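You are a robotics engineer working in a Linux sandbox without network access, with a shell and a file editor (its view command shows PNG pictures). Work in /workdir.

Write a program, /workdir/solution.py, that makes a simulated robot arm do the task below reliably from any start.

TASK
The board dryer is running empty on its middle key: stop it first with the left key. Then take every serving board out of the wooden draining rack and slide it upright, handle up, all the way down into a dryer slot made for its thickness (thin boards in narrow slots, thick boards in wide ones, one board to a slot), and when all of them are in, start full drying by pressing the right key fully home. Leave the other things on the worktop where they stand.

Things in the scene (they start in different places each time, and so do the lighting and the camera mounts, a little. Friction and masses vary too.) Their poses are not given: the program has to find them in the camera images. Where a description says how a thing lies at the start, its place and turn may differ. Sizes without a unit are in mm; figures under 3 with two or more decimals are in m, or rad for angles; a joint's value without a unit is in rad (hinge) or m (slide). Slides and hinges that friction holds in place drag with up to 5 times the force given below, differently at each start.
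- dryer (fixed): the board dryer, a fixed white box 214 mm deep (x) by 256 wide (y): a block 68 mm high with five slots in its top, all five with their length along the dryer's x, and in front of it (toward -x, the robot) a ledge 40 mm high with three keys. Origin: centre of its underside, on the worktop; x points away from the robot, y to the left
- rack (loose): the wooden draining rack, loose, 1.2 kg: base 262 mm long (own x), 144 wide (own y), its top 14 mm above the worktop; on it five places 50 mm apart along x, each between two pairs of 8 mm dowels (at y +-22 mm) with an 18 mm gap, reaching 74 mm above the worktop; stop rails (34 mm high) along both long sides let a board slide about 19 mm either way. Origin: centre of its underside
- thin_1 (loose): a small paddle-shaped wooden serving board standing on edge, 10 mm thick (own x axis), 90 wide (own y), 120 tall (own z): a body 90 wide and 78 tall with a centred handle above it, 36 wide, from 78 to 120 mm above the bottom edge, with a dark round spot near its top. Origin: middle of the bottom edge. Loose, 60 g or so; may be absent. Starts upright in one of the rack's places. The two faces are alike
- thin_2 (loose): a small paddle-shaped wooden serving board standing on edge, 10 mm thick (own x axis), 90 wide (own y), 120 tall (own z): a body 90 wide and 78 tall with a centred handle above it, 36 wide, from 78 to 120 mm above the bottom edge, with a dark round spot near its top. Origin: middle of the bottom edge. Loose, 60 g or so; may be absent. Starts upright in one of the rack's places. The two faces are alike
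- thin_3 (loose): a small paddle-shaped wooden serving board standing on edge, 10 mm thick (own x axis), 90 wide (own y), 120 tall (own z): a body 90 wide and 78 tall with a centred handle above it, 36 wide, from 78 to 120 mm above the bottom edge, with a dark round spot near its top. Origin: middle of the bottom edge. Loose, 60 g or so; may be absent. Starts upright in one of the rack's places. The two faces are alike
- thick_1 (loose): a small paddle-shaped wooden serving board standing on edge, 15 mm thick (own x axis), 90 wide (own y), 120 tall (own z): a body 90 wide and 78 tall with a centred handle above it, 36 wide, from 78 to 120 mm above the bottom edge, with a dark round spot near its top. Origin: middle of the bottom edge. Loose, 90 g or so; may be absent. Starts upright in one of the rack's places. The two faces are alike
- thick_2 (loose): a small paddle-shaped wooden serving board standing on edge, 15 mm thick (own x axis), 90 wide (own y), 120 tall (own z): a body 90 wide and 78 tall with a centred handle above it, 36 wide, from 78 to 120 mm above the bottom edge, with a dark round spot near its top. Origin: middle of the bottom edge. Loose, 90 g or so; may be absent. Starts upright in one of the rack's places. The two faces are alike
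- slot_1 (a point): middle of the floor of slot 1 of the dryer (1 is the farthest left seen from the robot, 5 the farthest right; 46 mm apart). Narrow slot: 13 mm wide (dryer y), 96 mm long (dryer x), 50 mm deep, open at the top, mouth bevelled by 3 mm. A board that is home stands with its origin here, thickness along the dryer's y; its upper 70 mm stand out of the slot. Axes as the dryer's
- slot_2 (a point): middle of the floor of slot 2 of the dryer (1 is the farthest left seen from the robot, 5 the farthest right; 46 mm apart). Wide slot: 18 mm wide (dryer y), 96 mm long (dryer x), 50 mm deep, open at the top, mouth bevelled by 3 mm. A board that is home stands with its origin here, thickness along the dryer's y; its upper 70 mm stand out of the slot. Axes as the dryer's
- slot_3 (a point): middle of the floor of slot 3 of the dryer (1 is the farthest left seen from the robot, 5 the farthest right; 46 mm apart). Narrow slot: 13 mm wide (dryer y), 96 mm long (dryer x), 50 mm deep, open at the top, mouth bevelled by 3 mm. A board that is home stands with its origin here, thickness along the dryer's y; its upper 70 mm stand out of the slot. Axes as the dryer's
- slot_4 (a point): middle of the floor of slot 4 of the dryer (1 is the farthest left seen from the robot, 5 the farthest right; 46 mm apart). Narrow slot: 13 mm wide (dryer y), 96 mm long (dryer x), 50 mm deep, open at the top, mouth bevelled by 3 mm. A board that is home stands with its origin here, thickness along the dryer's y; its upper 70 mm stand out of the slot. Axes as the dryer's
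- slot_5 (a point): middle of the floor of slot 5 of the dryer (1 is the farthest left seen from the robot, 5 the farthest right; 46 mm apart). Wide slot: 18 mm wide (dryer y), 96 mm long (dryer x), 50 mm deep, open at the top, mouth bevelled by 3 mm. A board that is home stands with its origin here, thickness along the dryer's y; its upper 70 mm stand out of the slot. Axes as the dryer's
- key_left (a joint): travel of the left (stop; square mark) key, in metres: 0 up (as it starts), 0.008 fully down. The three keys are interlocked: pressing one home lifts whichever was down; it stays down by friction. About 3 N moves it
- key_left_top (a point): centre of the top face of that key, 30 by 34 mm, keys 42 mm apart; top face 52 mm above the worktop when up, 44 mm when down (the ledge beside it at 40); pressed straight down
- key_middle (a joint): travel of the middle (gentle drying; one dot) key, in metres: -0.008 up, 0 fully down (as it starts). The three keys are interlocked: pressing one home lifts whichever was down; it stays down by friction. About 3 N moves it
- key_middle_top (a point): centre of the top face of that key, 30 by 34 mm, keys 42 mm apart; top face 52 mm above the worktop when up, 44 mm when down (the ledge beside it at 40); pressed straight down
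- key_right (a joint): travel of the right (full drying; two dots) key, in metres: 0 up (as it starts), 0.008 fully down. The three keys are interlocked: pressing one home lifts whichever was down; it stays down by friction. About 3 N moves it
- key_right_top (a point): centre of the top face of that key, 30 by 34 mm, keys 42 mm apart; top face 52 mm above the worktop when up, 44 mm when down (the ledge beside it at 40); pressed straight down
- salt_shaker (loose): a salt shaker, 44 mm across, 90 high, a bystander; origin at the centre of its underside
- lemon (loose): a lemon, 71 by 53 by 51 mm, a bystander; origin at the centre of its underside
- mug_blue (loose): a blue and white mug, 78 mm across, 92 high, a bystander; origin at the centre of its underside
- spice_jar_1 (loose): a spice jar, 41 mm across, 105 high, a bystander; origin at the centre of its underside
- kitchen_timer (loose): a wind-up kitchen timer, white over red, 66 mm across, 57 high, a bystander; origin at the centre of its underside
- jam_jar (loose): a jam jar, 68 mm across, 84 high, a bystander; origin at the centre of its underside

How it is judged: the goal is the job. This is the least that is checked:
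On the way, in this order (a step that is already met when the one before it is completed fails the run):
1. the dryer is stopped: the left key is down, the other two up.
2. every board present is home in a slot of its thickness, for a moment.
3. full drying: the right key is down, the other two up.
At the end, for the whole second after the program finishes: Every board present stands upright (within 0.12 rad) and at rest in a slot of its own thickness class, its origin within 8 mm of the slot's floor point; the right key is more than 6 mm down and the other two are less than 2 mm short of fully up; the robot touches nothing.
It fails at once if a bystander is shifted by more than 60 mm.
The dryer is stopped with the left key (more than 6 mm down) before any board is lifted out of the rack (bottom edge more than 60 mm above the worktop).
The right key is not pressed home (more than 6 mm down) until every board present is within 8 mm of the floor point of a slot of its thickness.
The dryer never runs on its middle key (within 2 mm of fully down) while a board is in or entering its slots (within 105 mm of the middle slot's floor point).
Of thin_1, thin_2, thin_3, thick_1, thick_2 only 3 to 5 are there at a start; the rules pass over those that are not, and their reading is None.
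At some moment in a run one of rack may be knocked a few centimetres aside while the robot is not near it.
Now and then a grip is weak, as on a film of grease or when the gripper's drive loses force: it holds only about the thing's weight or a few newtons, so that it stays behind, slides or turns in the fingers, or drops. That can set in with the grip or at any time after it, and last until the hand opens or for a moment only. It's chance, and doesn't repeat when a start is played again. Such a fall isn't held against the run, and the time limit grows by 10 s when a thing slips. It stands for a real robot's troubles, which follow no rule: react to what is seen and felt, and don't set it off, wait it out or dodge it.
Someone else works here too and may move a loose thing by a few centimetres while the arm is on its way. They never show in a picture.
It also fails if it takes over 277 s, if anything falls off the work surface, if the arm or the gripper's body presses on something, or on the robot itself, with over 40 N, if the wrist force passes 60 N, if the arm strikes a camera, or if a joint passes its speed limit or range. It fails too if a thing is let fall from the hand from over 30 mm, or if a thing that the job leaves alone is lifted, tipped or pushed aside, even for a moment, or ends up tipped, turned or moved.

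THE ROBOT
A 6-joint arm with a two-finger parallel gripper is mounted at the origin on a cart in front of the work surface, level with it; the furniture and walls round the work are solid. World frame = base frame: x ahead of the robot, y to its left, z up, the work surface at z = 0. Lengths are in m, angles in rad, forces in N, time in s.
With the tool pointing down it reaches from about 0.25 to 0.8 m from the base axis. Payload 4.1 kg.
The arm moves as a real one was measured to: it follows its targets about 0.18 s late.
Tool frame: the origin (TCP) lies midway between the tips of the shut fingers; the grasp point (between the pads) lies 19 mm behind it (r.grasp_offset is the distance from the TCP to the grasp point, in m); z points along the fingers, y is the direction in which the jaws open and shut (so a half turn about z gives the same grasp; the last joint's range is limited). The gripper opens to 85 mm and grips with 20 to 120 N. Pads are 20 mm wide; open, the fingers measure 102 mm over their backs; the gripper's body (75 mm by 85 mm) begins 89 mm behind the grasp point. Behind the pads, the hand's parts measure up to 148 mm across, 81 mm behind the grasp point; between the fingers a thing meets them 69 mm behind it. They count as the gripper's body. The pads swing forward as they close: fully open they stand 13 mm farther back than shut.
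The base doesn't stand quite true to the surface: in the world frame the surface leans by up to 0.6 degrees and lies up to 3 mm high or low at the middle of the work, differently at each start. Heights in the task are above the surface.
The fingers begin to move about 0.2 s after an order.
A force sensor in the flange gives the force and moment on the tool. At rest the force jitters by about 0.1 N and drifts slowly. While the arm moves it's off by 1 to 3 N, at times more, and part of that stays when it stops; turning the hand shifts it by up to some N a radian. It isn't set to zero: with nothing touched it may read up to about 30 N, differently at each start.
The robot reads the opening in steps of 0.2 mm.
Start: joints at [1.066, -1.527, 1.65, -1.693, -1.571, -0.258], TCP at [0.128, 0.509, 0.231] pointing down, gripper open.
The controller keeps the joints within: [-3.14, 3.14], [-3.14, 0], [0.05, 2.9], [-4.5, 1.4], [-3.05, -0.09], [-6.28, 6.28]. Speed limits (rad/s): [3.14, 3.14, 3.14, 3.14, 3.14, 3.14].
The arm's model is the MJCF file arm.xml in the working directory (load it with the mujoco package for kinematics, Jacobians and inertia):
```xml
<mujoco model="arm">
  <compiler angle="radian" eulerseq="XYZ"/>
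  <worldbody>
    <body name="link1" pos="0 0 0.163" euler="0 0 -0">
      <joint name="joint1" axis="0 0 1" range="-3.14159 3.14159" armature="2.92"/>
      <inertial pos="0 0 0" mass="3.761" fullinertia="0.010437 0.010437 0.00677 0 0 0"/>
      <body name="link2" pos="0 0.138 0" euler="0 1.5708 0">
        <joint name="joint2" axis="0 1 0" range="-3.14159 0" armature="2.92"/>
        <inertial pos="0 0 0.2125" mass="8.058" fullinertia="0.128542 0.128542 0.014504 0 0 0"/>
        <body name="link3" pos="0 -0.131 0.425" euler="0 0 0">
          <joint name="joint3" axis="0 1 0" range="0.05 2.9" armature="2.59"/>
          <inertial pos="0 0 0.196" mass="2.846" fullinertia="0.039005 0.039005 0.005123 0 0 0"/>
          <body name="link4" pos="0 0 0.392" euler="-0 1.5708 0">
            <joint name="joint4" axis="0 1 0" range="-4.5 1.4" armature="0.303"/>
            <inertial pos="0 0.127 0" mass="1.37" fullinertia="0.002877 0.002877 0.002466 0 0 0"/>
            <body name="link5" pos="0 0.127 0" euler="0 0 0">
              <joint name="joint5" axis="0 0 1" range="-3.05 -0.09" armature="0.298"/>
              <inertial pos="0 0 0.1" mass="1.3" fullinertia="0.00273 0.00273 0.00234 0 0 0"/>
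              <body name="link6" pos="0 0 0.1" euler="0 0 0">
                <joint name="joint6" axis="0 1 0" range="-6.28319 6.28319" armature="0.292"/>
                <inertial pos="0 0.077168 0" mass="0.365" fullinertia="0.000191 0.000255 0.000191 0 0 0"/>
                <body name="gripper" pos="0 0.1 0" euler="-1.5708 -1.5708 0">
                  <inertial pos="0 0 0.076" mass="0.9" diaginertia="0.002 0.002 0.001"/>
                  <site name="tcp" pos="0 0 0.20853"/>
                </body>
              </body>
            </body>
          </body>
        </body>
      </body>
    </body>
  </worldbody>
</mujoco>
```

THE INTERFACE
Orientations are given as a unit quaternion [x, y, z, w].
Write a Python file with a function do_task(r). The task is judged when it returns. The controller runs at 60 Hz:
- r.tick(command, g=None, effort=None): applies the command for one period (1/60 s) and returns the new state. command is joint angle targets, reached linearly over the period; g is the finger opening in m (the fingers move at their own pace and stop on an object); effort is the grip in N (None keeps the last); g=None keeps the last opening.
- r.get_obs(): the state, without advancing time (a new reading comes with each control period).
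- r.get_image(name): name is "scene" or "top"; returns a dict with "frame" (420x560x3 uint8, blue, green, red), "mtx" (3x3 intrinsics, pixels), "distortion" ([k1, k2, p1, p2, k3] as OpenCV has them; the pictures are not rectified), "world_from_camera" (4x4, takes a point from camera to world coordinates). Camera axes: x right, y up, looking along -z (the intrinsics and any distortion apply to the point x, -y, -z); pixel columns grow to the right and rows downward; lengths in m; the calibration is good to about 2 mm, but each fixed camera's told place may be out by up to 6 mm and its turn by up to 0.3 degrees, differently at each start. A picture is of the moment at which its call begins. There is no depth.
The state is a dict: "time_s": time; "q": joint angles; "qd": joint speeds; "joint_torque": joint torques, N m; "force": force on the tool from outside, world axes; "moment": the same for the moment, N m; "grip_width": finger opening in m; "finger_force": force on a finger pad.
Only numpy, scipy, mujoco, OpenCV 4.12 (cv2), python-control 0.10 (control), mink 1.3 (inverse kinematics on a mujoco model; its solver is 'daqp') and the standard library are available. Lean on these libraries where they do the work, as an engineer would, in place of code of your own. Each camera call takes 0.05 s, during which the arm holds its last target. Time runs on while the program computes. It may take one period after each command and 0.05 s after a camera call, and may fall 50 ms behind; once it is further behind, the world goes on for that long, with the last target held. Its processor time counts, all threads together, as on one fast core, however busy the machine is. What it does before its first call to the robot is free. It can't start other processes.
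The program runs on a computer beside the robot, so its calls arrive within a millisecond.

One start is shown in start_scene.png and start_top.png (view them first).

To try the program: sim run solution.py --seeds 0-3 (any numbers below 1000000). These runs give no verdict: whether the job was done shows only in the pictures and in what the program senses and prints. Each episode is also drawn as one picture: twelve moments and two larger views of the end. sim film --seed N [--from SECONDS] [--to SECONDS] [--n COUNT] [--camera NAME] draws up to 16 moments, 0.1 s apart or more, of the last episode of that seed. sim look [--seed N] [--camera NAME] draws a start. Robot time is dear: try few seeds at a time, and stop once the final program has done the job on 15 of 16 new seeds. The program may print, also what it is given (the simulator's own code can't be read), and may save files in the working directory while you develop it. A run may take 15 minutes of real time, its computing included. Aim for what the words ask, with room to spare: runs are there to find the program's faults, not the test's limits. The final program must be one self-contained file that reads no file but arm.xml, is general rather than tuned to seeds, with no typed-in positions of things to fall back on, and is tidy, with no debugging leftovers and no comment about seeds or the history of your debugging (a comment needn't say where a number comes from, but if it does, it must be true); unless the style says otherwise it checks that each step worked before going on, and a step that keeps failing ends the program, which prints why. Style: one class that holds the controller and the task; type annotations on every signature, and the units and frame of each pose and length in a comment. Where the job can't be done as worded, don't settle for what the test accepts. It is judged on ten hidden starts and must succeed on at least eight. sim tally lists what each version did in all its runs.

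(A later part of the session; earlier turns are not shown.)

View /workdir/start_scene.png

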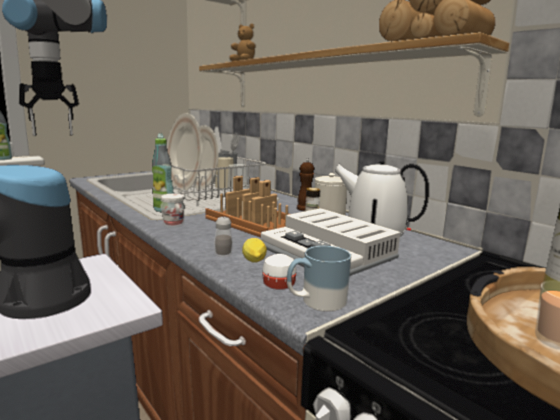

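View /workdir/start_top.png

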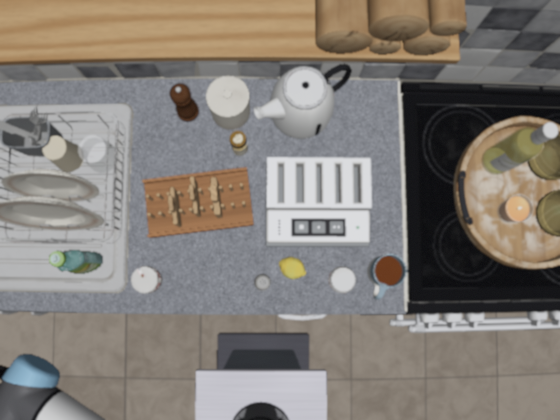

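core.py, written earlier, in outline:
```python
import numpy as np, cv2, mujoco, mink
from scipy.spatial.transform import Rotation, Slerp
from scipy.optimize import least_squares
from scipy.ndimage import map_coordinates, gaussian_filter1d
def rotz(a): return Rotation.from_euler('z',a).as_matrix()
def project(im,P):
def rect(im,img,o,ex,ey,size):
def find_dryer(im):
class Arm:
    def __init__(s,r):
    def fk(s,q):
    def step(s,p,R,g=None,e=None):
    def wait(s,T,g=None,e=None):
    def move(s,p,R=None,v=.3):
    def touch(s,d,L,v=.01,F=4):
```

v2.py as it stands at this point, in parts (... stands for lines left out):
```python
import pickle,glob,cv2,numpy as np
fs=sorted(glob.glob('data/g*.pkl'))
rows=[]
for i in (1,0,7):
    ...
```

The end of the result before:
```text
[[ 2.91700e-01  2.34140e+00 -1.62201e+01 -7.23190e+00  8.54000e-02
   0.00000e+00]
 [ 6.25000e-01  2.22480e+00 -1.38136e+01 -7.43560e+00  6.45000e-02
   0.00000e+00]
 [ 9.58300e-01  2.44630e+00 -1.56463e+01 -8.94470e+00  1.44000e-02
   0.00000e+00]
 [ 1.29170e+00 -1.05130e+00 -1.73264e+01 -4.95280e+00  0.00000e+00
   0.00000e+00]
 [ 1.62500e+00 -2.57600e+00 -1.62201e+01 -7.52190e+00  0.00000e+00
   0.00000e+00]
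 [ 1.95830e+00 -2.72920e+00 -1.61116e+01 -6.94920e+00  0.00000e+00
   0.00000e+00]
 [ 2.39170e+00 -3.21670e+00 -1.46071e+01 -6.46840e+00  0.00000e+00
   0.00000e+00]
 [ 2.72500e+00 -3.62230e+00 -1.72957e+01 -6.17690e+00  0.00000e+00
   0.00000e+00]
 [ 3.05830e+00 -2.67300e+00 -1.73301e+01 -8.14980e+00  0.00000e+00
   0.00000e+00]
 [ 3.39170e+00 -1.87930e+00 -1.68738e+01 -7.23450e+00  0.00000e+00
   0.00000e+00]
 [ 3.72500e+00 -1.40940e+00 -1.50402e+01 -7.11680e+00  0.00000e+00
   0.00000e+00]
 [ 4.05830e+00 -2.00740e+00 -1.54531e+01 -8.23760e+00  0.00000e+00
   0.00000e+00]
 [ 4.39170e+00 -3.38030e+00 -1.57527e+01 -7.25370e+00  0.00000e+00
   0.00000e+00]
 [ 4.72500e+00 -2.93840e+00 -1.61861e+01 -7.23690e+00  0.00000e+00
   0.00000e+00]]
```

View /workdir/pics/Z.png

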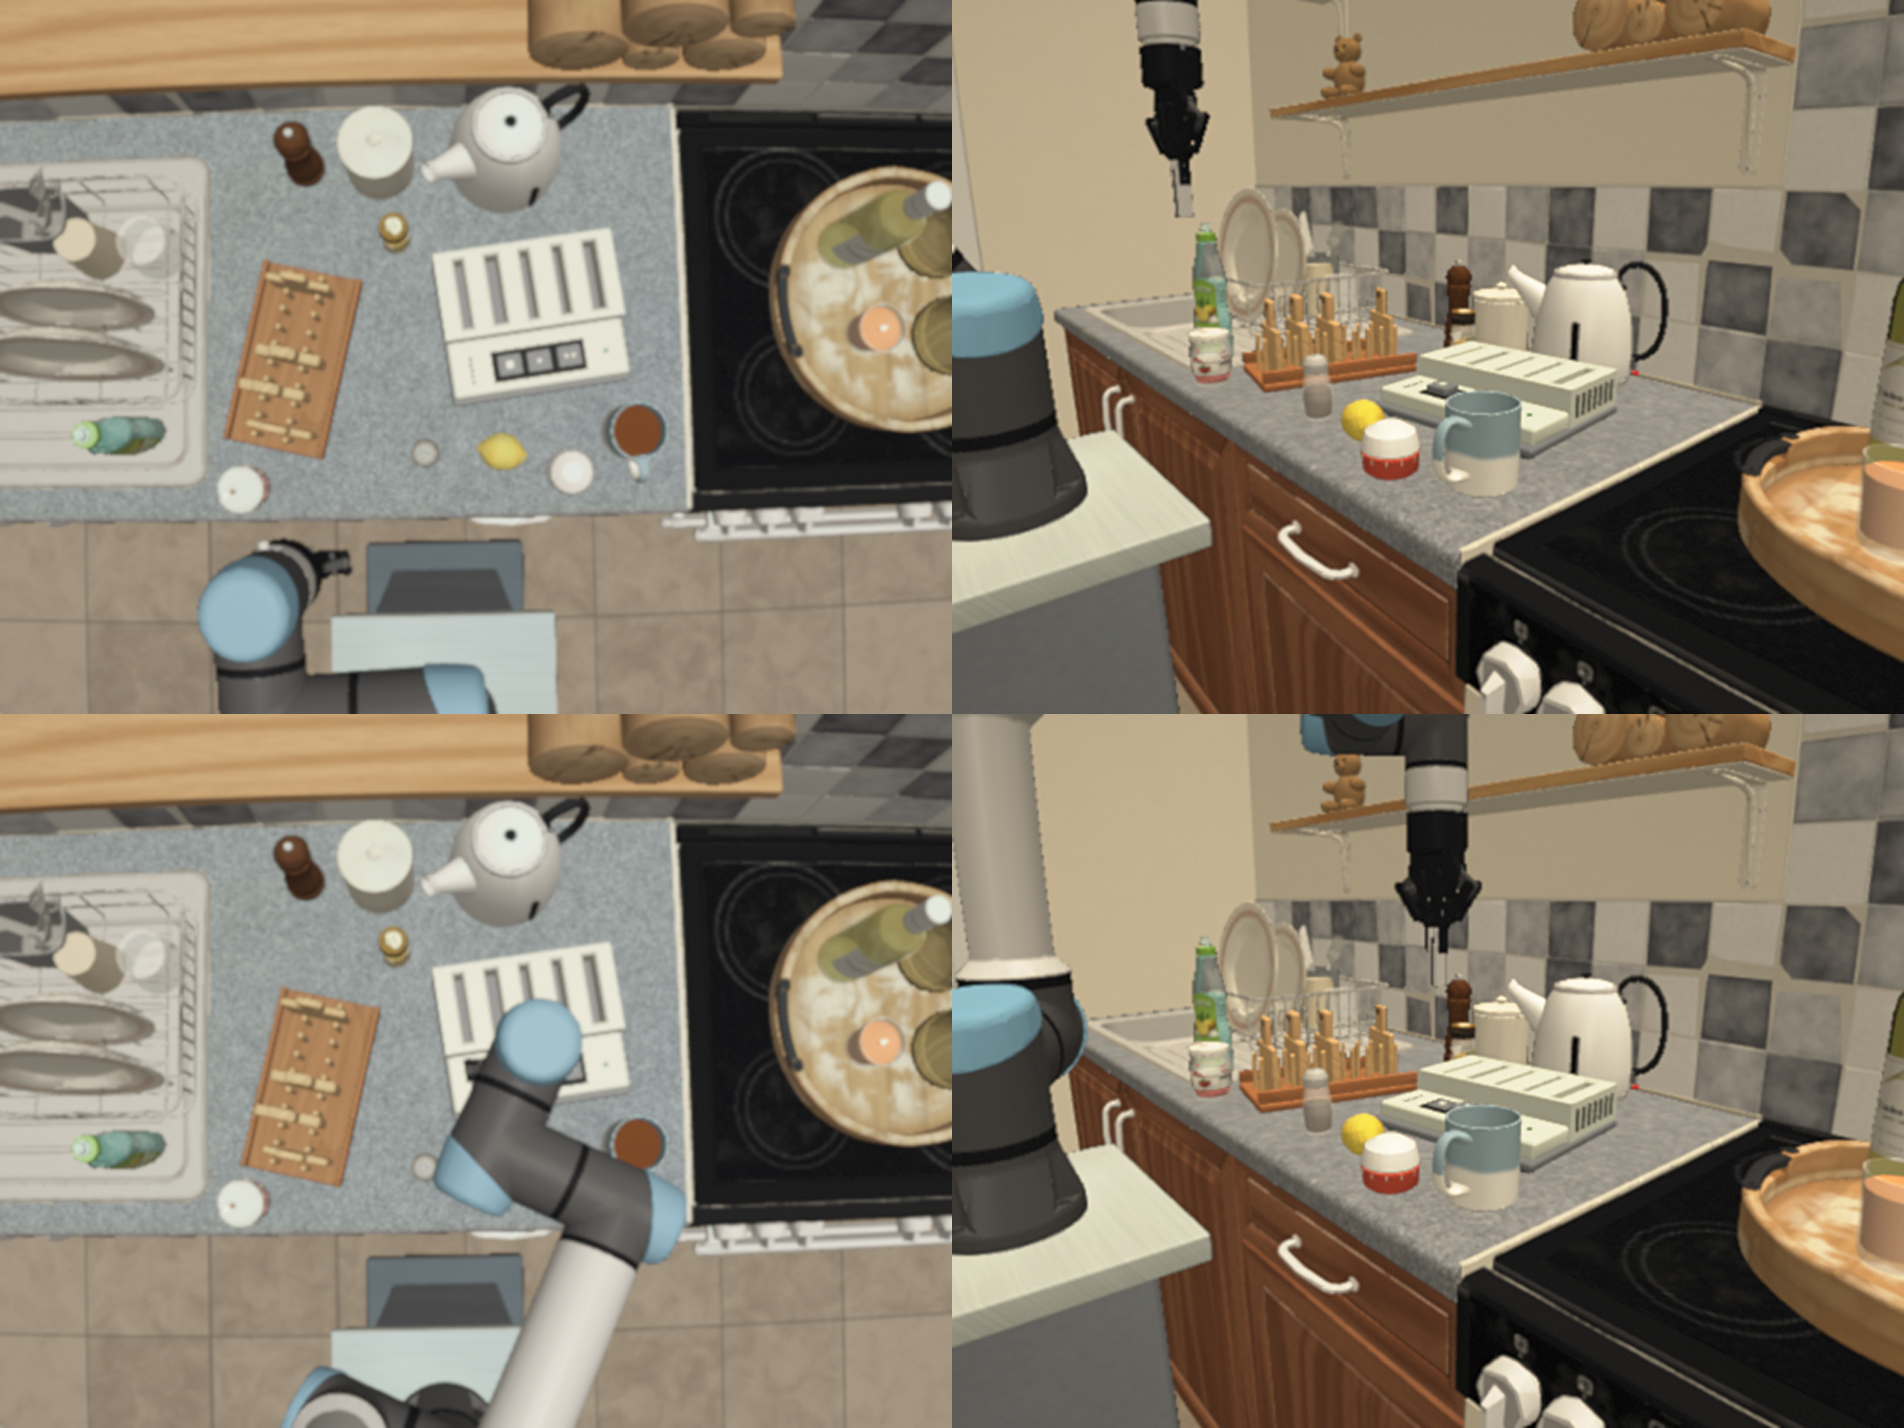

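```bash
cd /workdir; cat > det.py <<'E'
from core import *
from scipy.optimize import minimize
import pickle,glob,time
def search(im,f,pattern,centre,half,step,yaws,z0=0):
    n=int(half/step); out=[]
    for a in yaws:
        R=rotz(a); S=0
        for z in {p[4] for p in pattern}:
            V=rect(im,f,np.r_[centre,z0]+R@[-n*step,-n*step,z],R[:,0]*step,R[:,1]*step,(2*n+1,2*n+1))
            k=int(max(max(abs(p[0])+p[2]/2,abs(p[1])+p[3]/2) for p in pattern)/step)+1; u=np.arange(-k,k+1)*step; K=0
            for x,y,w,h,zz,wt in pattern:
                if zz==z:
                    m=np.outer(np.clip((h/2-abs(u-y))/step+.5,0,1),np.clip((w/2-abs(u-x))/step+.5,0,1)); K=K+wt*m/m.sum()
            S=S+cv2.filter2D(V,-1,K,borderType=cv2.BORDER_CONSTANT)
        pk=(S==cv2.dilate(S,np.ones((9,9))))&(S>0)
        for j,i in zip(*np.nonzero(pk)): out.append((S[j,i],*(centre+R[:2,:2]@[(i-n)*step,(j-n)*step]),a))
    return np.array(sorted(out,reverse=True))
def samples(pattern,step):
    P=[];W=[]
    for x,y,w,h,z,wt in pattern:
        nx,ny=max(2,round(w/step)),max(2,round(h/step))
        X,Y=np.meshgrid(x+w*((np.arange(nx)+.5)/nx-.5),y+h*((np.arange(ny)+.5)/ny-.5))
        P.append(np.c_[X.ravel(),Y.ravel(),np.full(X.size,z)]);W.append(np.full(X.size,wt/X.size))
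    return np.vstack(P),np.concatenate(W)
def samp(im,f,P):
    uv=project(im,P); return map_coordinates(f,[uv[...,1],uv[...,0]],order=1)
def refine(im,f,pattern,p,step=.002,z0=0):
    P,W=samples(pattern,step); sc=np.array([.002,.002,.03])
    def cost(d):
        q=p+d*sc; return -W@samp(im,f,P@rotz(q[2]).T+[q[0],q[1],z0])
    r=minimize(cost,np.zeros(3),method='Nelder-Mead',options=dict(initial_simplex=np.r_[np.zeros((1,3)),np.eye(3)],xatol=.05,fatol=1e-3))
    return p+r.x*sc,-r.fun
RACK=[(0,0,.262,.144,.025,1),(0,.08,.262,.016,.03,-.3),(0,-.08,.262,.016,.03,-.3),(.139,0,.016,.144,.014,-.2),(-.139,0,.016,.144,.014,-.2)]
RACKF=[(0,s*.069,.25,.006,.03,.3) for s in(1,-1)]+[(0,s*.075,.25,.006,.03,-.3) for s in(1,-1)]+[(s*.128,0,.006,.13,.014,.2) for s in(1,-1)]+[(s*.134,0,.006,.13,.014,-.2) for s in(1,-1)]
def board(t):
    o=t/2+.0025
    P=[(0,0,t,.036,.12,.4)]+[(s*o,0,.005,.036,.12,-.15) for s in(1,-1)]
    for e in(1,-1):
        P+=[(0,e*.0315,t,.027,.078,.2),(0,e*.043,t,.004,.078,.1),(0,e*.047,t,.004,.078,-.15)]+[(s*o,e*.036,.005,.018,.078,-.1) for s in(1,-1)]
    return P
def detect(im):
    I=im['frame'].astype(np.float32); B,G,R=cv2.split(I)
    ch=(R-B)/(R+10); warm=np.clip(ch/.3,0,1)*np.clip((R-G)/(R+10)/.08,0,1)*np.clip((R-60)/30,0,1)
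    c=search(im,warm,RACK,np.array([.56,.05]),.42,.006,np.radians(np.arange(-90,90,5)))
    c=c[(abs(c[:,1]-.56)<.2)&(abs(c[:,2]-.05)<.32)]
    rk,s=refine(im,warm,RACKF,c[0,1:],.004)
    P,_=samples([(0,0,.24,.12,.03,1)],.003); P=P@rotz(rk[2]).T+[*rk[:2],0]
    g=samp(im,G,P); g0=np.median(g); g1=max(np.percentile(g,98),1.25*g0)
    f=np.minimum(np.clip((G-g0)/(g1-g0),-.0,1.2),np.clip((ch-.12)/.16,0,1.2)).astype(np.float32)
    c=search(im,f,board(.012),rk[:2],.19,.002,rk[2]+np.radians(np.arange(0,180,6)),.014)
    out=[]
    for s,*p in c:
        if s<.2: break
        if any(np.hypot(*(p[:2]-b[0][:2]))<.03 for b in out): continue
        fits=[(*refine(im,f,board(t),np.array(p),.002,.014),t) for t in(.01,.015)]
        out.append(max(fits,key=lambda x:x[1]))
    return rk,out,f,(g0,g1)
if __name__=='__main__':
    ims=[pickle.load(open(f,'rb'))['top'][0] for f in sorted(glob.glob('data/g*.pkl'))]
    ims+=[dict(ims[3],frame=cv2.imread(f'looks/t{s}.png')) for s in range(10,70)]
    T=[]
    for k,im in enumerate(ims):
        t=time.time(); rk,bs,f,g=detect(im); t=time.time()-t
        L=lambda p:np.r_[(rotz(rk[2])[:2,:2].T@(p[:2]-rk[:2])*1e3),(np.degrees(p[2]-rk[2])+90)%180-90].round(1)
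        print(k,round(t,2),np.round(g),' '.join(f'{L(p)}{s:.2f}/{th*1e3:.0f}' for p,s,th in bs))
        c=project(im,np.r_[rk[:2],.06][None])[0].astype(int)-70; Z=3
        v=cv2.resize(im['frame'][c[1]:c[1]+140,c[0]:c[0]+140],None,fx=Z,fy=Z,interpolation=cv2.INTER_CUBIC)
        def dr(p,r,z0,col):
            x,y,w,h,z,_=r; Q=np.array([[x+a*w/2,y+b*h/2,z] for a,b in((1,1),(1,-1),(-1,-1),(-1,1))])@rotz(p[2]).T+[*p[:2],z0]
            cv2.polylines(v,[(((project(im,Q)-c+.5)*Z-.5)*16).astype(np.int32)],True,col,1,cv2.LINE_AA,4)
        dr(rk,RACK[0],0,(255,0,0))
        for p,s,th in bs:
            for r in((0,0,th,.036,.12,0),(0,.0315,th,.027,.078,0),(0,-.0315,th,.027,.078,0)): dr(p,r,.014,(0,255,0) if s>.45 else (0,0,255))
        cv2.putText(v,str(k),(5,20),0,.7,(0,0,255),2);T.append(v)
    for j in range(3): cv2.imwrite(f'pics/D{j}.png',np.vstack([np.hstack(T[20*j+i:20*j+i+5]) for i in range(0,20,5)]))
E
python det.py
```

View /workdir/pics/D0.png

```text
0 0.86 [130. 186.] [ 1.8 -1.4  0.3]0.63/15 [-48.4   8.9   0.1]0.60/10 [-98.6 -11.6   0.1]0.57/10 [101.2   6.8  -0.3]0.51/10 [-49.2  44.    1.9]0.32/10 [-1.9 33.1  9.2]0.32/15 [-96.9  22.6  -4.3]0.30/10 [ -0.1 -63.1  -2.3]0.24/10 [-48.9 -52.1  -0.9]0.23/10 [93.  39.3 22.8]0.23/10
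1 0.75 [124. 166.] [-50.3 -12.    0. ]0.66/15 [-100.5   14.4    0.3]0.45/10 [ 72.6 -46.5  83. ]0.45/10 [-44.9  17.1 -17.3]0.31/10 [-45.2 -52.6  14.5]0.27/15
2 0.53 [137. 184.] [50.8 -3.9 -0.1]0.62/15 [-50.1   0.4   0.5]0.54/10 [-100.3  -10.2    0.8]0.56/10 [100.5  -3.4  -0. ]0.53/10 [42.8 25.5 24.5]0.32/15 [-55.5  32.7  15.5]0.28/10 [-103.5   22.     8.8]0.30/10
3 0.68 [129. 187.] [-100.5   -2.     0.4]0.60/15 [-50.5 -13.3   0.5]0.59/15 [-0.5 -4.6  0.8]0.51/10 [100.   10.4  -2.9]0.47/10 [-256.1  -69.4   -7.8]0.27/15 [-249.6  -79.9   69. ]0.20/15 [-57.6 -52.2 -19.1]0.24/15 [-74.   21.4 -89.5]0.22/10 [-103.8   27.9   11.3]0.33/15
4 0.66 [126. 173.] [-98.5   0.8   0.4]0.66/15 [-48.8   7.8   0.6]0.64/15 [ 1.2 11.7 -0.1]0.50/10 [ 1.006e+02 -1.000e-01  1.000e-01]0.48/10 [-235.4  -51.9   -9.8]0.26/15 [50.9 11.7 -0.3]0.47/10 [-246.4  -67.6   59.6]0.21/10 [-50.9 -16.3 -11.7]0.40/15
5 0.63 [113. 171.] [-49.8   6.   -0.1]0.57/15 [ 49.8 -14.    0.4]0.52/10 [ 99.6 -14.5   0.1]0.51/10 [-53.9  37.5  12.7]0.32/15 [-55.9 -24.7 -89.6]0.22/10 [ 75.5  18.6 -89.4]0.22/10
6 0.67 [127. 168.] [ 0.  10.2  0.2]0.57/15 [-50.1  13.    0. ]0.58/15 [-100.2    0.7    0. ]0.52/10 [50.1 15.1  2.3]0.54/10 [100.6  12.7   0.3]0.53/10 [ 3.3 44.2 -8.8]0.31/15 [-44.8  45.4 -14.7]0.29/15 [48.9 50.1  1.7]0.27/10 [98.7 47.3  4.7]0.27/10 [-92.8  33.6 -21.3]0.24/10
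7 0.55 [115. 178.] [ 0.   7.2 -1.2]0.66/15 [99.9 -0.4  0.3]0.61/10 [-50.1  -2.2  -0.4]0.58/10 [102.8  31.9  -8.9]0.33/10 [101.5 -25.2   6.5]0.33/10 [-45.9 -29.6  19.6]0.29/15 [  5.2 -31.2  16.9]0.28/15
8 0.62 [118. 176.] [-49.   -9.    0.5]0.60/15 [50.9 -9.5  0.2]0.58/15 [0.8 2.7 0.4]0.58/10 [100.5  -8.8   0.3]0.52/10 [-203.3 -102.3  -38.4]0.30/15 [-191.5  -87.2  -36.9]0.25/15 [ -1.7 -19.1 -19.4]0.29/15 [ 90.7 -43.5   6.1]0.22/10
9 0.57 [115. 163.] [-98.4  -2.1   0.1]0.57/10 [ 1.5  4.9 -0. ]0.57/10 [101.4  11.1  -0. ]0.54/15 [-48.4   8.9  -0.2]0.55/10 [-103.3  -32.7  -15.8]0.30/10 [-104.9   39.1   17.5]0.24/10 [-58.1  52.3  25.6]0.23/10 [-72.  -20.7  89.1]0.22/10 [ 40.9 -18.7  89.6]0.24/10
10 0.55 [139. 178.] [98.3 -6.2  0.8]0.64/15 [48.3  7.4  0.3]0.60/10 [-51.2   5.8   0.4]0.45/10 [-1.1  5.  -0.2]0.44/10 [-56.2  35.5  15.7]0.26/10 [76.6 29.3 60.1]0.23/15
11 0.64 [131. 172.] [ 1.049e+02 -4.500e+00 -1.000e-01]0.67/15 [-96.4  -4.2   0.5]0.62/10 [ 4.8 -1.8 -0. ]0.59/10 [-255.7  -50.1  -86.2]0.29/15 [-226.   -60.2   60.8]0.18/15 [ 94.2 -41.7  -1.6]0.24/15 [94.4 27.9  2.5]0.26/15 [-98.9  16.3  14.8]0.37/10
12 0.69 [120. 160.] [-47.8 -11.5   0.7]0.59/15 [  1.7 -11.5   1. ]0.60/15 [-97.3 -11.    0.5]0.52/10 [51.6  4.7 -0.3]0.47/10 [100.8  -9.9   0.7]0.49/10 [-51.1  20.3   8.8]0.35/15 [-3.3 17.6 16. ]0.33/15 [-98.8  21.9   3.9]0.31/10 [44.5 37.6 20.1]0.26/10 [ -2.6 -52.4 -13.8]0.23/15
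13 0.65 [122. 173.] [49.7  3.   0.2]0.58/15 [-102.5  -11.7    0.3]0.58/10 [-1.1 13.  -0.1]0.59/10 [100.4 -11.9   0.3]0.54/10 [-104.9   23.1    6.3]0.31/10 [40.5 33.4 29.2]0.26/15 [ -8.6 -47.8 -12.3]0.24/10 [-104.9  -73.1   -4.4]0.25/10
14 0.83 [125. 172.] [-47.8   7.9   0.7]0.62/10 [53.6 12.9  1. ]0.61/15 [-98.4   4.    0.1]0.49/10 [2.9 6.1 0.1]0.45/10 [104.1 -11.8   0.2]0.42/10 [-51.8  42.5  11.3]0.33/10 [ 48.9 -49.   -6.6]0.24/15 [-48.6 -53.6  -0.1]0.23/10 [-100.    38.9    4.7]0.27/10 [-3.7 39.  18.6]0.23/10
15 0.71 [125. 164.] [-47.8  11.7   0.4]0.58/15 [36.1  2.4 83.3]0.52/10 [-98.5  12.8  -0.1]0.50/10 [-189.  -137.   -78.8]0.28/15 [-223.3 -142.4  -84.2]0.28/15 [-203.8 -171.9  -33. ]0.28/15 [-101.8   42.8   10.9]0.31/10 [71.  -6.1 71.3]0.27/10 [-101.2  -18.7  -12.4]0.28/10
16 0.52 [135. 172.] [ 1.3 -9.6 -0. ]0.56/15 [-48.4   3.8   0.2]0.49/10 [-98.1   8.8  -0.3]0.49/10 [50.7 -6.  -0.1]0.48/10 [ -6.1 -38.1 -25.1]0.34/15
17 0.85 [113. 160.] [-0.1 -2.4  0. ]0.63/15 [-51.2   1.3   0.4]0.63/15 [-102.4   -8.4    0.2]0.59/10 [102.   14.8   0. ]0.55/10 [ 50.9 -13.9   0.7]0.56/10 [-51.3  35.8   0.1]0.35/15 [-2.2 31.3  6.5]0.35/15 [-100.5   24.9   -5.7]0.32/10 [46.5 18.  12.7]0.28/10 [-51.1 -40.    0.4]0.24/15 [ -0.8 -31.7  -3.4]0.31/15 [95.  46.2 19.3]0.25/10 [ -1.8 -65.1  -2.4]0.22/10
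18 0.53 [132. 165.] [50.9  4.5  0.8]0.59/10 [-96.5  -7.2   1.3]0.39/10 [2.6 3.6 0.9]0.33/10 [-47.6  14.6   0.1]0.31/10 [ 40.8 -35.3 -29.4]0.25/15
19 0.56 [130. 166.] [-49.1   1.9   0.1]0.62/15 [-52.8 -28.4 -12.5]0.38/15 [ 49.9 -10.9   0.8]0.34/10 [-99.   10.7   0.4]0.34/10 [99.8  1.6 -0.1]0.32/10 [-101.   -21.2   -6.9]0.27/10
20 0.67 [114. 164.] [98.6 -1.4 -0. ]0.60/15 [48.6  9.2  0.2]0.54/15 [-182.7 -168.    87.5]0.26/15 [-2.1 11.  -0.3]0.43/10 [ 88.8 -39.5 -29.1]0.33/15 [ 41.8 -23.   14.5]0.27/15 [-184.3 -184.8   86. ]0.34/15 [ -9.3 -33.2 -17.7]0.24/10
21 0.63 [126. 158.] [-50.6  -9.1   0.5]0.53/15 [ -0.7 -10.3   0.5]0.51/15 [-100.8    2.5    0.2]0.50/10 [49.   2.2  0.4]0.47/10 [-57.  -40.3 -18.6]0.33/15 [ -7.9 -40.  -22.5]0.33/15 [-104.5  -29.3  -11.8]0.28/10 [-12.   26.  -89.5]0.23/15
22 0.6 [116. 173.] [ 0.4 11.6  0.6]0.55/15 [50.1  4.6  0.2]0.52/10 [-98.6   3.2   0.3]0.55/10 [-131.7 -201.9   21.6]0.29/15 [-4.  42.5 12.9]0.34/15 [-99.   35.4   1.3]0.32/10 [44.4 34.3 17.9]0.27/10 [ 26.9 -25.  -88.8]0.23/10
23 0.58 [120. 172.] [ 0.4 -5.3  0.1]0.64/15 [100.2  -0.4   0.4]0.62/15 [50.5  0.2  0.1]0.45/10 [-99.3  14.9   0. ]0.44/10 [ 75.  -31.3  79.2]0.22/10 [ -2.4 -30.3 -16.6]0.38/15
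24 0.67 [128. 179.] [0.1 4.6 0.3]0.64/15 [50.7 13.1  0.5]0.62/15 [-50.4   1.5   0.1]0.60/10 [-100.9   -5.7    0.5]0.59/10 [-182.9 -124.1   -8.3]0.30/15 [100.8  -8.8   0.8]0.52/10 [-215.9 -125.    73.2]0.18/15 [-188.2 -157.9   -5.9]0.26/15 [ -9.1 -22.9 -89.9]0.27/10 [ 25.8 -23.6  86.9]0.23/10
25 0.74 [114. 171.] [ 52.4 -10.6  -0. ]0.58/15 [-97.2  -7.9   0.2]0.59/15 [ 2.2  7.  -0.1]0.55/10 [101.9   2.2  -0.4]0.52/10 [ -58.4 -240.4   45.7]0.32/15 [-96.3  24.3  -2.5]0.33/15 [48.5 20.5 12. ]0.31/15 [ -70.  -229.8   39.3]0.27/15 [-0.7 40.   8.8]0.29/10 [95.4 33.1 19.4]0.24/10 [ -0.5 -33.7  -8.6]0.24/10
26 0.61 [129. 182.] [51.1 13.   0.5]0.61/15 [-48.4   2.3   0.5]0.53/10 [-98.3  -6.9   0.6]0.52/10 [ 1.3 11.2  0.5]0.50/10 [-53.4  35.3  14.6]0.28/10 [-101.9   26.5    9.6]0.28/10 [ 43.1 -47.9 -12. ]0.24/15
27 0.69 [133. 172.] [ 50.  -12.   -0.2]0.55/10 [-98.4  -2.9   0.1]0.58/10 [-48.7 -11.1   0.6]0.56/10 [-99.4  30.3   3.4]0.33/10 [43.9 20.  19.2]0.28/15 [-51.8  20.9   8.3]0.30/10 [-120.5 -238.   -86.4]0.31/15 [ 44.  -52.3 -18.2]0.25/15
28 0.82 [126. 173.] [-97.7  -6.7   1. ]0.61/15 [-46.9   3.9   0.3]0.62/15 [3.1 0.  0.2]0.48/10 [53.7 11.8  0.7]0.43/10 [103.6  -8.    0. ]0.44/10 [-101.3   26.4   10.4]0.33/15 [-53.3  36.8  18.6]0.33/15 [-98.8 -69.5  -1.1]0.23/15 [-49.4 -58.3  -3.1]0.21/15
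29 0.7 [136. 170.] [51.2 -2.9  0.1]0.60/10 [ 1.2 -0.5  0.5]0.60/10 [-99.   -6.8  -0.1]0.53/10 [-0.  34.6  3.4]0.34/10 [47.8 31.3  9.5]0.33/10 [-95.3  28.6 -10.3]0.31/10
30 0.59 [126. 158.] [ 99.3 -11.8   0.3]0.63/10 [-49.   -4.6   0.5]0.49/10 [-99.    1.2   0.2]0.49/10 [0.7 4.2 0.4]0.45/10 [ 87.9 -45.8  -2. ]0.24/15
31 0.68 [105. 158.] [53.4  7.5  0.6]0.59/15 [-46.5   0.1   0.8]0.59/10 [-96.5 -13.4   0.7]0.59/10 [103.    4.2   0.5]0.52/10 [-49.2  33.4   7.2]0.34/10 [46.5 39.6 19. ]0.32/15 [-96.7  19.8   0.3]0.33/10 [ -55.9 -263.2  -33.5]0.30/15 [ -55.1 -263.2  -36.6]0.30/15 [ 47.9 -36.8 -14.7]0.22/15
32 0.71 [113. 159.] [-99.4  -1.9   0.1]0.66/15 [-49.3  10.5   0.4]0.61/15 [  0.7 -10.6   0.6]0.55/10 [50.8  9.6 -0.1]0.53/10 [100.8  11.6  -0.4]0.52/10 [-201.4 -141.6    2.5]0.27/15 [-53.2  40.7  11.8]0.36/15 [-72.2 -26.  -89.7]0.26/10 [-101.1   28.3    5.6]0.37/15 [ 92.1 -21.8   9.1]0.23/10
33 0.67 [124. 164.] [-48.7  -1.7   0. ]0.60/10 [ 1.4 -9.8  1. ]0.50/10 [101.   -0.2   0.2]0.48/10 [-98.8   4.6   0.2]0.49/10 [-49.1  33.3   1. ]0.31/10 [-49.1 -45.   -0.3]0.27/10 [-97.4  39.3  -4.6]0.27/10 [-1.6 24.   7.9]0.26/10 [93.5 33.4 20.2]0.23/10
34 0.54 [130. 180.] [-1.2 12.3  0.1]0.53/10 [49.4 10.  -0.1]0.52/10 [100.  -12.1  -0. ]0.53/15 [-5.8 45.2 12.6]0.26/10 [42.1 42.2 19.6]0.23/10 [ 81.9 -36.2  53.9]0.22/10
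35 0.54 [134. 168.] [-99.8   6.7   0.5]0.49/10 [51.1  4.7  0.2]0.50/10 [ 1.2 -1.7  0.5]0.45/10 [ 1.015e+02 -1.140e+01 -1.000e-01]0.43/10 [-101.3   40.1    4.6]0.27/15 [43.2 34.3 25.3]0.23/15
36 0.62 [121. 168.] [-97.1  -7.6   0.1]0.61/15 [52.9  5.   0.8]0.60/15 [3.1 1.1 0.1]0.52/10 [-97.3  25.4   0.7]0.34/15 [46.5 35.9 19.6]0.32/15 [-1.8 33.6 13.9]0.28/10 [ -78.9 -240.6   54.1]0.28/15 [ 43.6 -25.2  88.7]0.23/15
37 0.63 [126. 176.] [1.1 4.6 0.1]0.61/15 [101.  -14.8  -0.4]0.60/15 [50.5  2.4 -0.2]0.55/10 [-99.3 -11.9   0.5]0.56/10 [-103.    15.9   15.2]0.32/10 [-208.7 -158.1    7.5]0.31/15 [ 26.1 -23.8 -89.4]0.25/10 [ -7.6 -37.9 -23.6]0.25/15 [ 81.1  16.1 -78.2]0.22/10 [ 88.4 -54.5 -35.1]0.22/15
38 0.66 [118. 164.] [ 3.8 -3.7 -0.4]0.66/15 [104.2   1.3  -0.6]0.64/15 [54.2  2.5 -0.4]0.54/10 [-97.4  -1.9   0.1]0.53/10 [-235.9   58.4   31.6]0.32/15 [-212.1   68.6   29.8]0.31/15 [-212.1   68.6   29.9]0.31/15
39 0.59 [128. 164.] [ -0.3 -11.4   0.6]0.59/10 [-100.2   -6.2    0.3]0.59/10 [49.5  9.5 -0.1]0.55/10 [-103.    26.3    7.4]0.34/10 [41.4 39.2 24.5]0.27/10 [-102.1  -47.3   -5.7]0.27/10
40 0.51 [104. 157.] [ 4.2 -7.1  0.5]0.59/15 [-96.5   2.3   0.7]0.57/15 [-46.1   4.2   0.4]0.56/10 [104.   -5.8   0.3]0.56/10 [54.4 12.5  0.6]0.55/10 [ 44.4 -20.5  11. ]0.22/10
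41 0.59 [119. 164.] [-97.    3.9   0.1]0.62/10 [-46.8  -0.4   0.2]0.53/10 [102.8  -3.    0.4]0.54/10 [  3.2 -10.7   0.5]0.49/10 [-100.1   39.4    9.5]0.32/10 [-99.6 -39.3  -6.8]0.27/10 [-52.8  32.2  17.4]0.27/10 [ 99.7 -26.6 -22.8]0.26/15
42 0.63 [122. 170.] [-96.1  -0.4   0.6]0.63/15 [103.5  -8.    0.6]0.60/15 [53.7 -3.8  0.6]0.59/10 [  3.5 -11.3   0.8]0.57/10 [-46.6   9.7   0. ]0.56/10 [-98.8  31.4   7.8]0.39/15 [-51.5  40.6  14.9]0.32/10 [-69.5 -25.1  89.2]0.24/10 [  2.  -33.  -12.4]0.36/10
43 0.62 [130. 178.] [-101.3   -2.8   -0. ]0.59/15 [-51.   -7.4   0.5]0.59/15 [-1.2 11.  -0.3]0.58/10 [ 99.1 -13.8   0.4]0.57/10 [48.9 10.7 -0.3]0.56/10 [-143.1 -148.    -9.1]0.30/15 [-167.2 -132.2   -1. ]0.29/15 [ 40.  -24.7 -89.4]0.23/10 [ 87.6 -54.5 -31.4]0.22/10
44 0.52 [115. 162.] [-48.6  -9.   -0.3]0.64/15 [-99.    6.    0.4]0.60/15 [64.7 -2.6 84.6]0.58/10 [-103.2   38.1   11.8]0.37/15 [-53.2  21.1  15.3]0.34/15 [ 24.9  -6.9 -72.4]0.22/10
45 0.52 [124. 176.] [-96.6   1.8   0.3]0.57/15 [53.3 -1.7  0.8]0.56/15 [-46.7   9.   -0.7]0.48/10 [  3.2 -11.2  -0.2]0.47/10 [102.9  -5.7  -0.4]0.45/10 [-100.4   29.4   13.9]0.36/15
46 0.72 [126. 186.] [102.4  -6.6   0.2]0.61/15 [-49.1  -8.9   0.4]0.63/15 [-99.7   1.8   0.2]0.54/10 [ 1.3 12.   0.3]0.51/10 [52.  13.3 -0. ]0.50/10 [-52.2  23.4   8.9]0.33/15 [-101.3   35.2    4.8]0.31/10 [94.6 22.2 27. ]0.30/15 [-4.1 43.3 16.2]0.27/10 [44.9 43.2 21.6]0.23/10 [-51.7 -71.   -3.7]0.22/15
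47 0.57 [129. 170.] [103.8  14.3   0.6]0.71/15 [-47.9  10.5   0.2]0.56/10 [2.9 7.5 0.1]0.57/10 [ 53.6 -10.5   0.5]0.54/10 [85.2 -9.4 56.1]0.30/10 [-54.2  40.5  20.3]0.29/10 [ -7.4 -21.8 -85.8]0.23/15 [ 84.4  38.  -56.4]0.23/15
48 0.68 [134. 168.] [ 2.2 -3.3  0.9]0.52/10 [-96.9  -3.5   0.3]0.54/10 [-47.1  -4.8   0.8]0.44/10 [52.3  2.2  0.3]0.39/10 [101.3  12.4   0.5]0.36/10 [-1.9 30.8 10.6]0.29/10 [-95.4  31.6  -4.6]0.29/10 [-48.4  29.9   3.3]0.25/10
49 0.75 [133. 168.] [-48.7   5.5   0.7]0.58/10 [-185.1 -167.2   10.4]0.33/10 [52.4 -2.4  0.1]0.50/10 [-98.2 -12.1   0.9]0.52/10 [102.1   1.6   0.6]0.48/10 [-52.4  35.2  12. ]0.35/10 [-100.5   18.7    7.4]0.35/10 [-184.8 -166.7    8.7]0.34/15 [ 50.5 -21.6 -14.8]0.33/10
50 0.56 [128. 183.] [-50.4 -10.3   0.7]0.63/10 [-0.6 10.8  0.2]0.60/10 [50.  -3.7 -0.1]0.45/10 [99.4 -7.2  0.3]0.41/10 [-261.   -88.6   15.3]0.30/15 [ -6.8 -20.2  10.3]0.22/10
51 0.7 [121. 175.] [1.7 2.1 0.2]0.59/10 [-49.1  -3.4   0. ]0.59/15 [52.4 -7.2  0.2]0.58/10 [ 1.028e+02 -3.000e-01  1.000e-01]0.56/10 [-46.3  28.8  -8.5]0.33/15 [ 2.1 35.3 -1.1]0.33/10 [99.4 31.8 10.6]0.30/10 [51.2 25.   4. ]0.31/10 [-47.7 -34.    6.3]0.30/15 [ 23.5 -28.3  89.5]0.22/10 [ 74.2 -31.6 -79.9]0.23/10
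52 0.6 [133. 168.] [100.9 -12.    0.2]0.59/10 [-99.1   8.   -0.1]0.58/10 [51.1 10.2 -0. ]0.55/10 [-102.4   39.4   10.3]0.38/10 [80.7 22.2 53.2]0.29/15
53 0.6 [126. 157.] [102.3  -5.5   0.3]0.55/10 [52.6 -2.   0.2]0.55/10 [ 3.  -3.4 -0. ]0.39/10 [-47.5  12.6  -0.9]0.34/10 [-97.2  -5.9   0.5]0.32/10
54 0.56 [122. 161.] [-48.6  -7.9   0.6]0.63/15 [  1.3 -10.6  -0.3]0.42/10 [100.9  -9.6   0.3]0.44/10 [ 183.6 -163.9   -2.3]0.29/15 [104.1  22.8  -7.5]0.27/10
55 0.56 [111. 158.] [-50.8  -7.    0.4]0.62/15 [-101.6   -2.8    0.4]0.54/10 [ 1.014e+02 -1.000e-01 -0.000e+00]0.49/10 [-53.5  15.7  13. ]0.36/15
56 0.67 [116. 171.] [-48.5  -1.2   0.2]0.63/15 [50.8 12.4  0.4]0.59/15 [-98.4  -5.5   0.1]0.54/10 [-51.7  31.8   9.3]0.35/15 [43.4 42.9 22.6]0.31/15 [-99.7  27.7   3.9]0.31/10 [-50.7 -41.2  -7.5]0.29/15 [ 44.2 -48.9 -10.4]0.23/15
57 0.67 [103. 152.] [50.7 -9.3 -0. ]0.58/15 [100.9   6.5  -0.2]0.57/15 [-99.6  -1.6   0.2]0.52/10 [-49.3  -5.3  -0.1]0.50/10 [ 0.7  9.8 -0.1]0.48/10 [97.7 41.9  8.6]0.33/15 [50.7 25.   0.5]0.32/15 [ 2.5 44.8 -5.1]0.30/10 [-93.5  31.  -17.3]0.27/10 [-45.   29.1 -12. ]0.28/10 [ 50.3 -71.9  -0.4]0.23/15 [ 99.3 -29.4  -5.1]0.26/15
58 0.79 [120. 171.] [ 99.8 -13.7  -0.3]0.60/15 [-100.7  -10.6    0.3]0.61/10 [49.6  0.8 -0.2]0.58/10 [ -0.7 -12.1   0.2]0.59/10 [-113.2 -225.6  -34.2]0.29/15 [-101.7   21.6    2.7]0.32/10 [-119.6 -225.3  -40.7]0.28/15 [43.1 30.7 19.7]0.28/10 [-125.9 -225.1  -10.5]0.28/15 [ 91.2 -54.3 -24. ]0.25/15 [-5.4 18.5 13.6]0.27/10
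59 0.54 [127. 167.] [-97.3  12.9   0.5]0.66/15 [102.6  -7.1   0.4]0.60/15 [  3.  -10.4   0.7]0.45/10 [-95.7  47.1  -4. ]0.32/10 [-95.2 -33.    5.7]0.28/15 [95.  24.9 20.6]0.28/15 [ 97.3 -49.2 -16.1]0.26/15
60 0.56 [124. 177.] [51.4  1.8  0.2]0.55/15 [ 1.1 -6.   0.1]0.55/15 [-100.2   -2.8    0.4]0.46/10 [101.7  13.9   0. ]0.39/10 [44.3 30.7 24.3]0.28/15 [-4.5 24.2 18.3]0.29/15 [-102.7   29.1    7.6]0.25/10 [ 43.7 -37.7 -23.6]0.25/15
61 0.47 [126. 169.] [52.  -3.8  0.9]0.64/15 [-99.1 -11.    0.3]0.61/15 [ 1.027e+02 -4.300e+00  1.000e-01]0.49/10 [-103.7   17.    16.9]0.35/15
62 0.57 [126. 162.] [52.3 -3.8  1. ]0.59/15 [-98.7  -5.6   0.8]0.55/10 [1.8 0.2 0.1]0.50/10 [42.6 24.5 31.6]0.33/15 [-100.4  -36.9   -6.9]0.30/10 [-102.8   27.5   11.6]0.29/10 [-5.4 30.1 22.2]0.24/10 [ -5.3 -41.  -21.6]0.24/10
63 0.68 [118. 166.] [51.1  2.8  0.3]0.60/15 [-48.1 -10.6   0.6]0.48/10 [100.9 -15.2   0.5]0.46/10 [ 1.2 12.3  0. ]0.45/10 [43.9 33.3 22.5]0.31/15 [-127.4 -251.4   66.1]0.31/15 [-110.4 -240.   -89.3]0.31/15 [-50.9  22.6   7.6]0.26/10 [-124.9 -232.4  -68.5]0.28/15 [ 41.9 -26.2  88.7]0.21/10
64 0.59 [129. 175.] [-48.6 -10.    0.8]0.60/15 [-98.7 -10.2   0.6]0.56/10 [ 1.1 10.7  0.3]0.53/10 [101.1 -10.8   0.8]0.52/10 [-51.6  24.9   9.3]0.29/15 [-100.    24.6    3.1]0.31/10 [-4.7 43.5 15.6]0.28/10 [-49.4 -72.9  -0.6]0.22/10
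65 0.56 [128. 166.] [-2.6 -1.2  1. ]0.59/10 [47.7 -1.3  1.4]0.57/10 [-103.1   -0.8   -0. ]0.43/10 [-10.  -31.8 -22.7]0.30/15 [-10.6  40.5  23.1]0.26/15 [ 39.2 -30.  -27.8]0.28/15 [ 23.9  29.3 -78.7]0.25/10
66 0.62 [124. 172.] [ 98.5 -10.6   0.1]0.59/15 [-50.1  -2.3   0.3]0.58/10 [-99.6 -10.3   0.2]0.57/10 [-0.6  6.8 -0.3]0.53/10 [-52.1  30.5   5.9]0.33/10 [-5.2 40.3 12.7]0.31/10 [-99.7  22.6  -0.3]0.32/10 [92.  19.  22.1]0.31/15 [ -60.8 -248.2  -51. ]0.27/15
67 0.54 [116. 182.] [-0.2 -1.5  0. ]0.60/15 [49.2 -3.9  0.1]0.61/15 [-49.7  10.2  -0.2]0.48/10 [97.9  3.4  0.4]0.49/10 [-55.1  41.3  17.1]0.29/10
68 0.49 [126. 158.] [51.3 -1.3  0.2]0.45/10 [ 2.6 -3.3  0.7]0.42/10 [-96.8   8.5   0.1]0.40/10 [-102.1   40.6   17.2]0.25/10
69 0.62 [131. 166.] [-0.1  5.2  0.2]0.56/15 [99.3 -5.7  0.7]0.53/10 [-99.7   5.7   0.3]0.54/10 [-165.3 -118.6   63.7]0.31/15 [-164.5 -151.1   10.5]0.18/15 [-101.6   36.2    6.4]0.35/10 [-4.7 34.2 16.4]0.35/15
```

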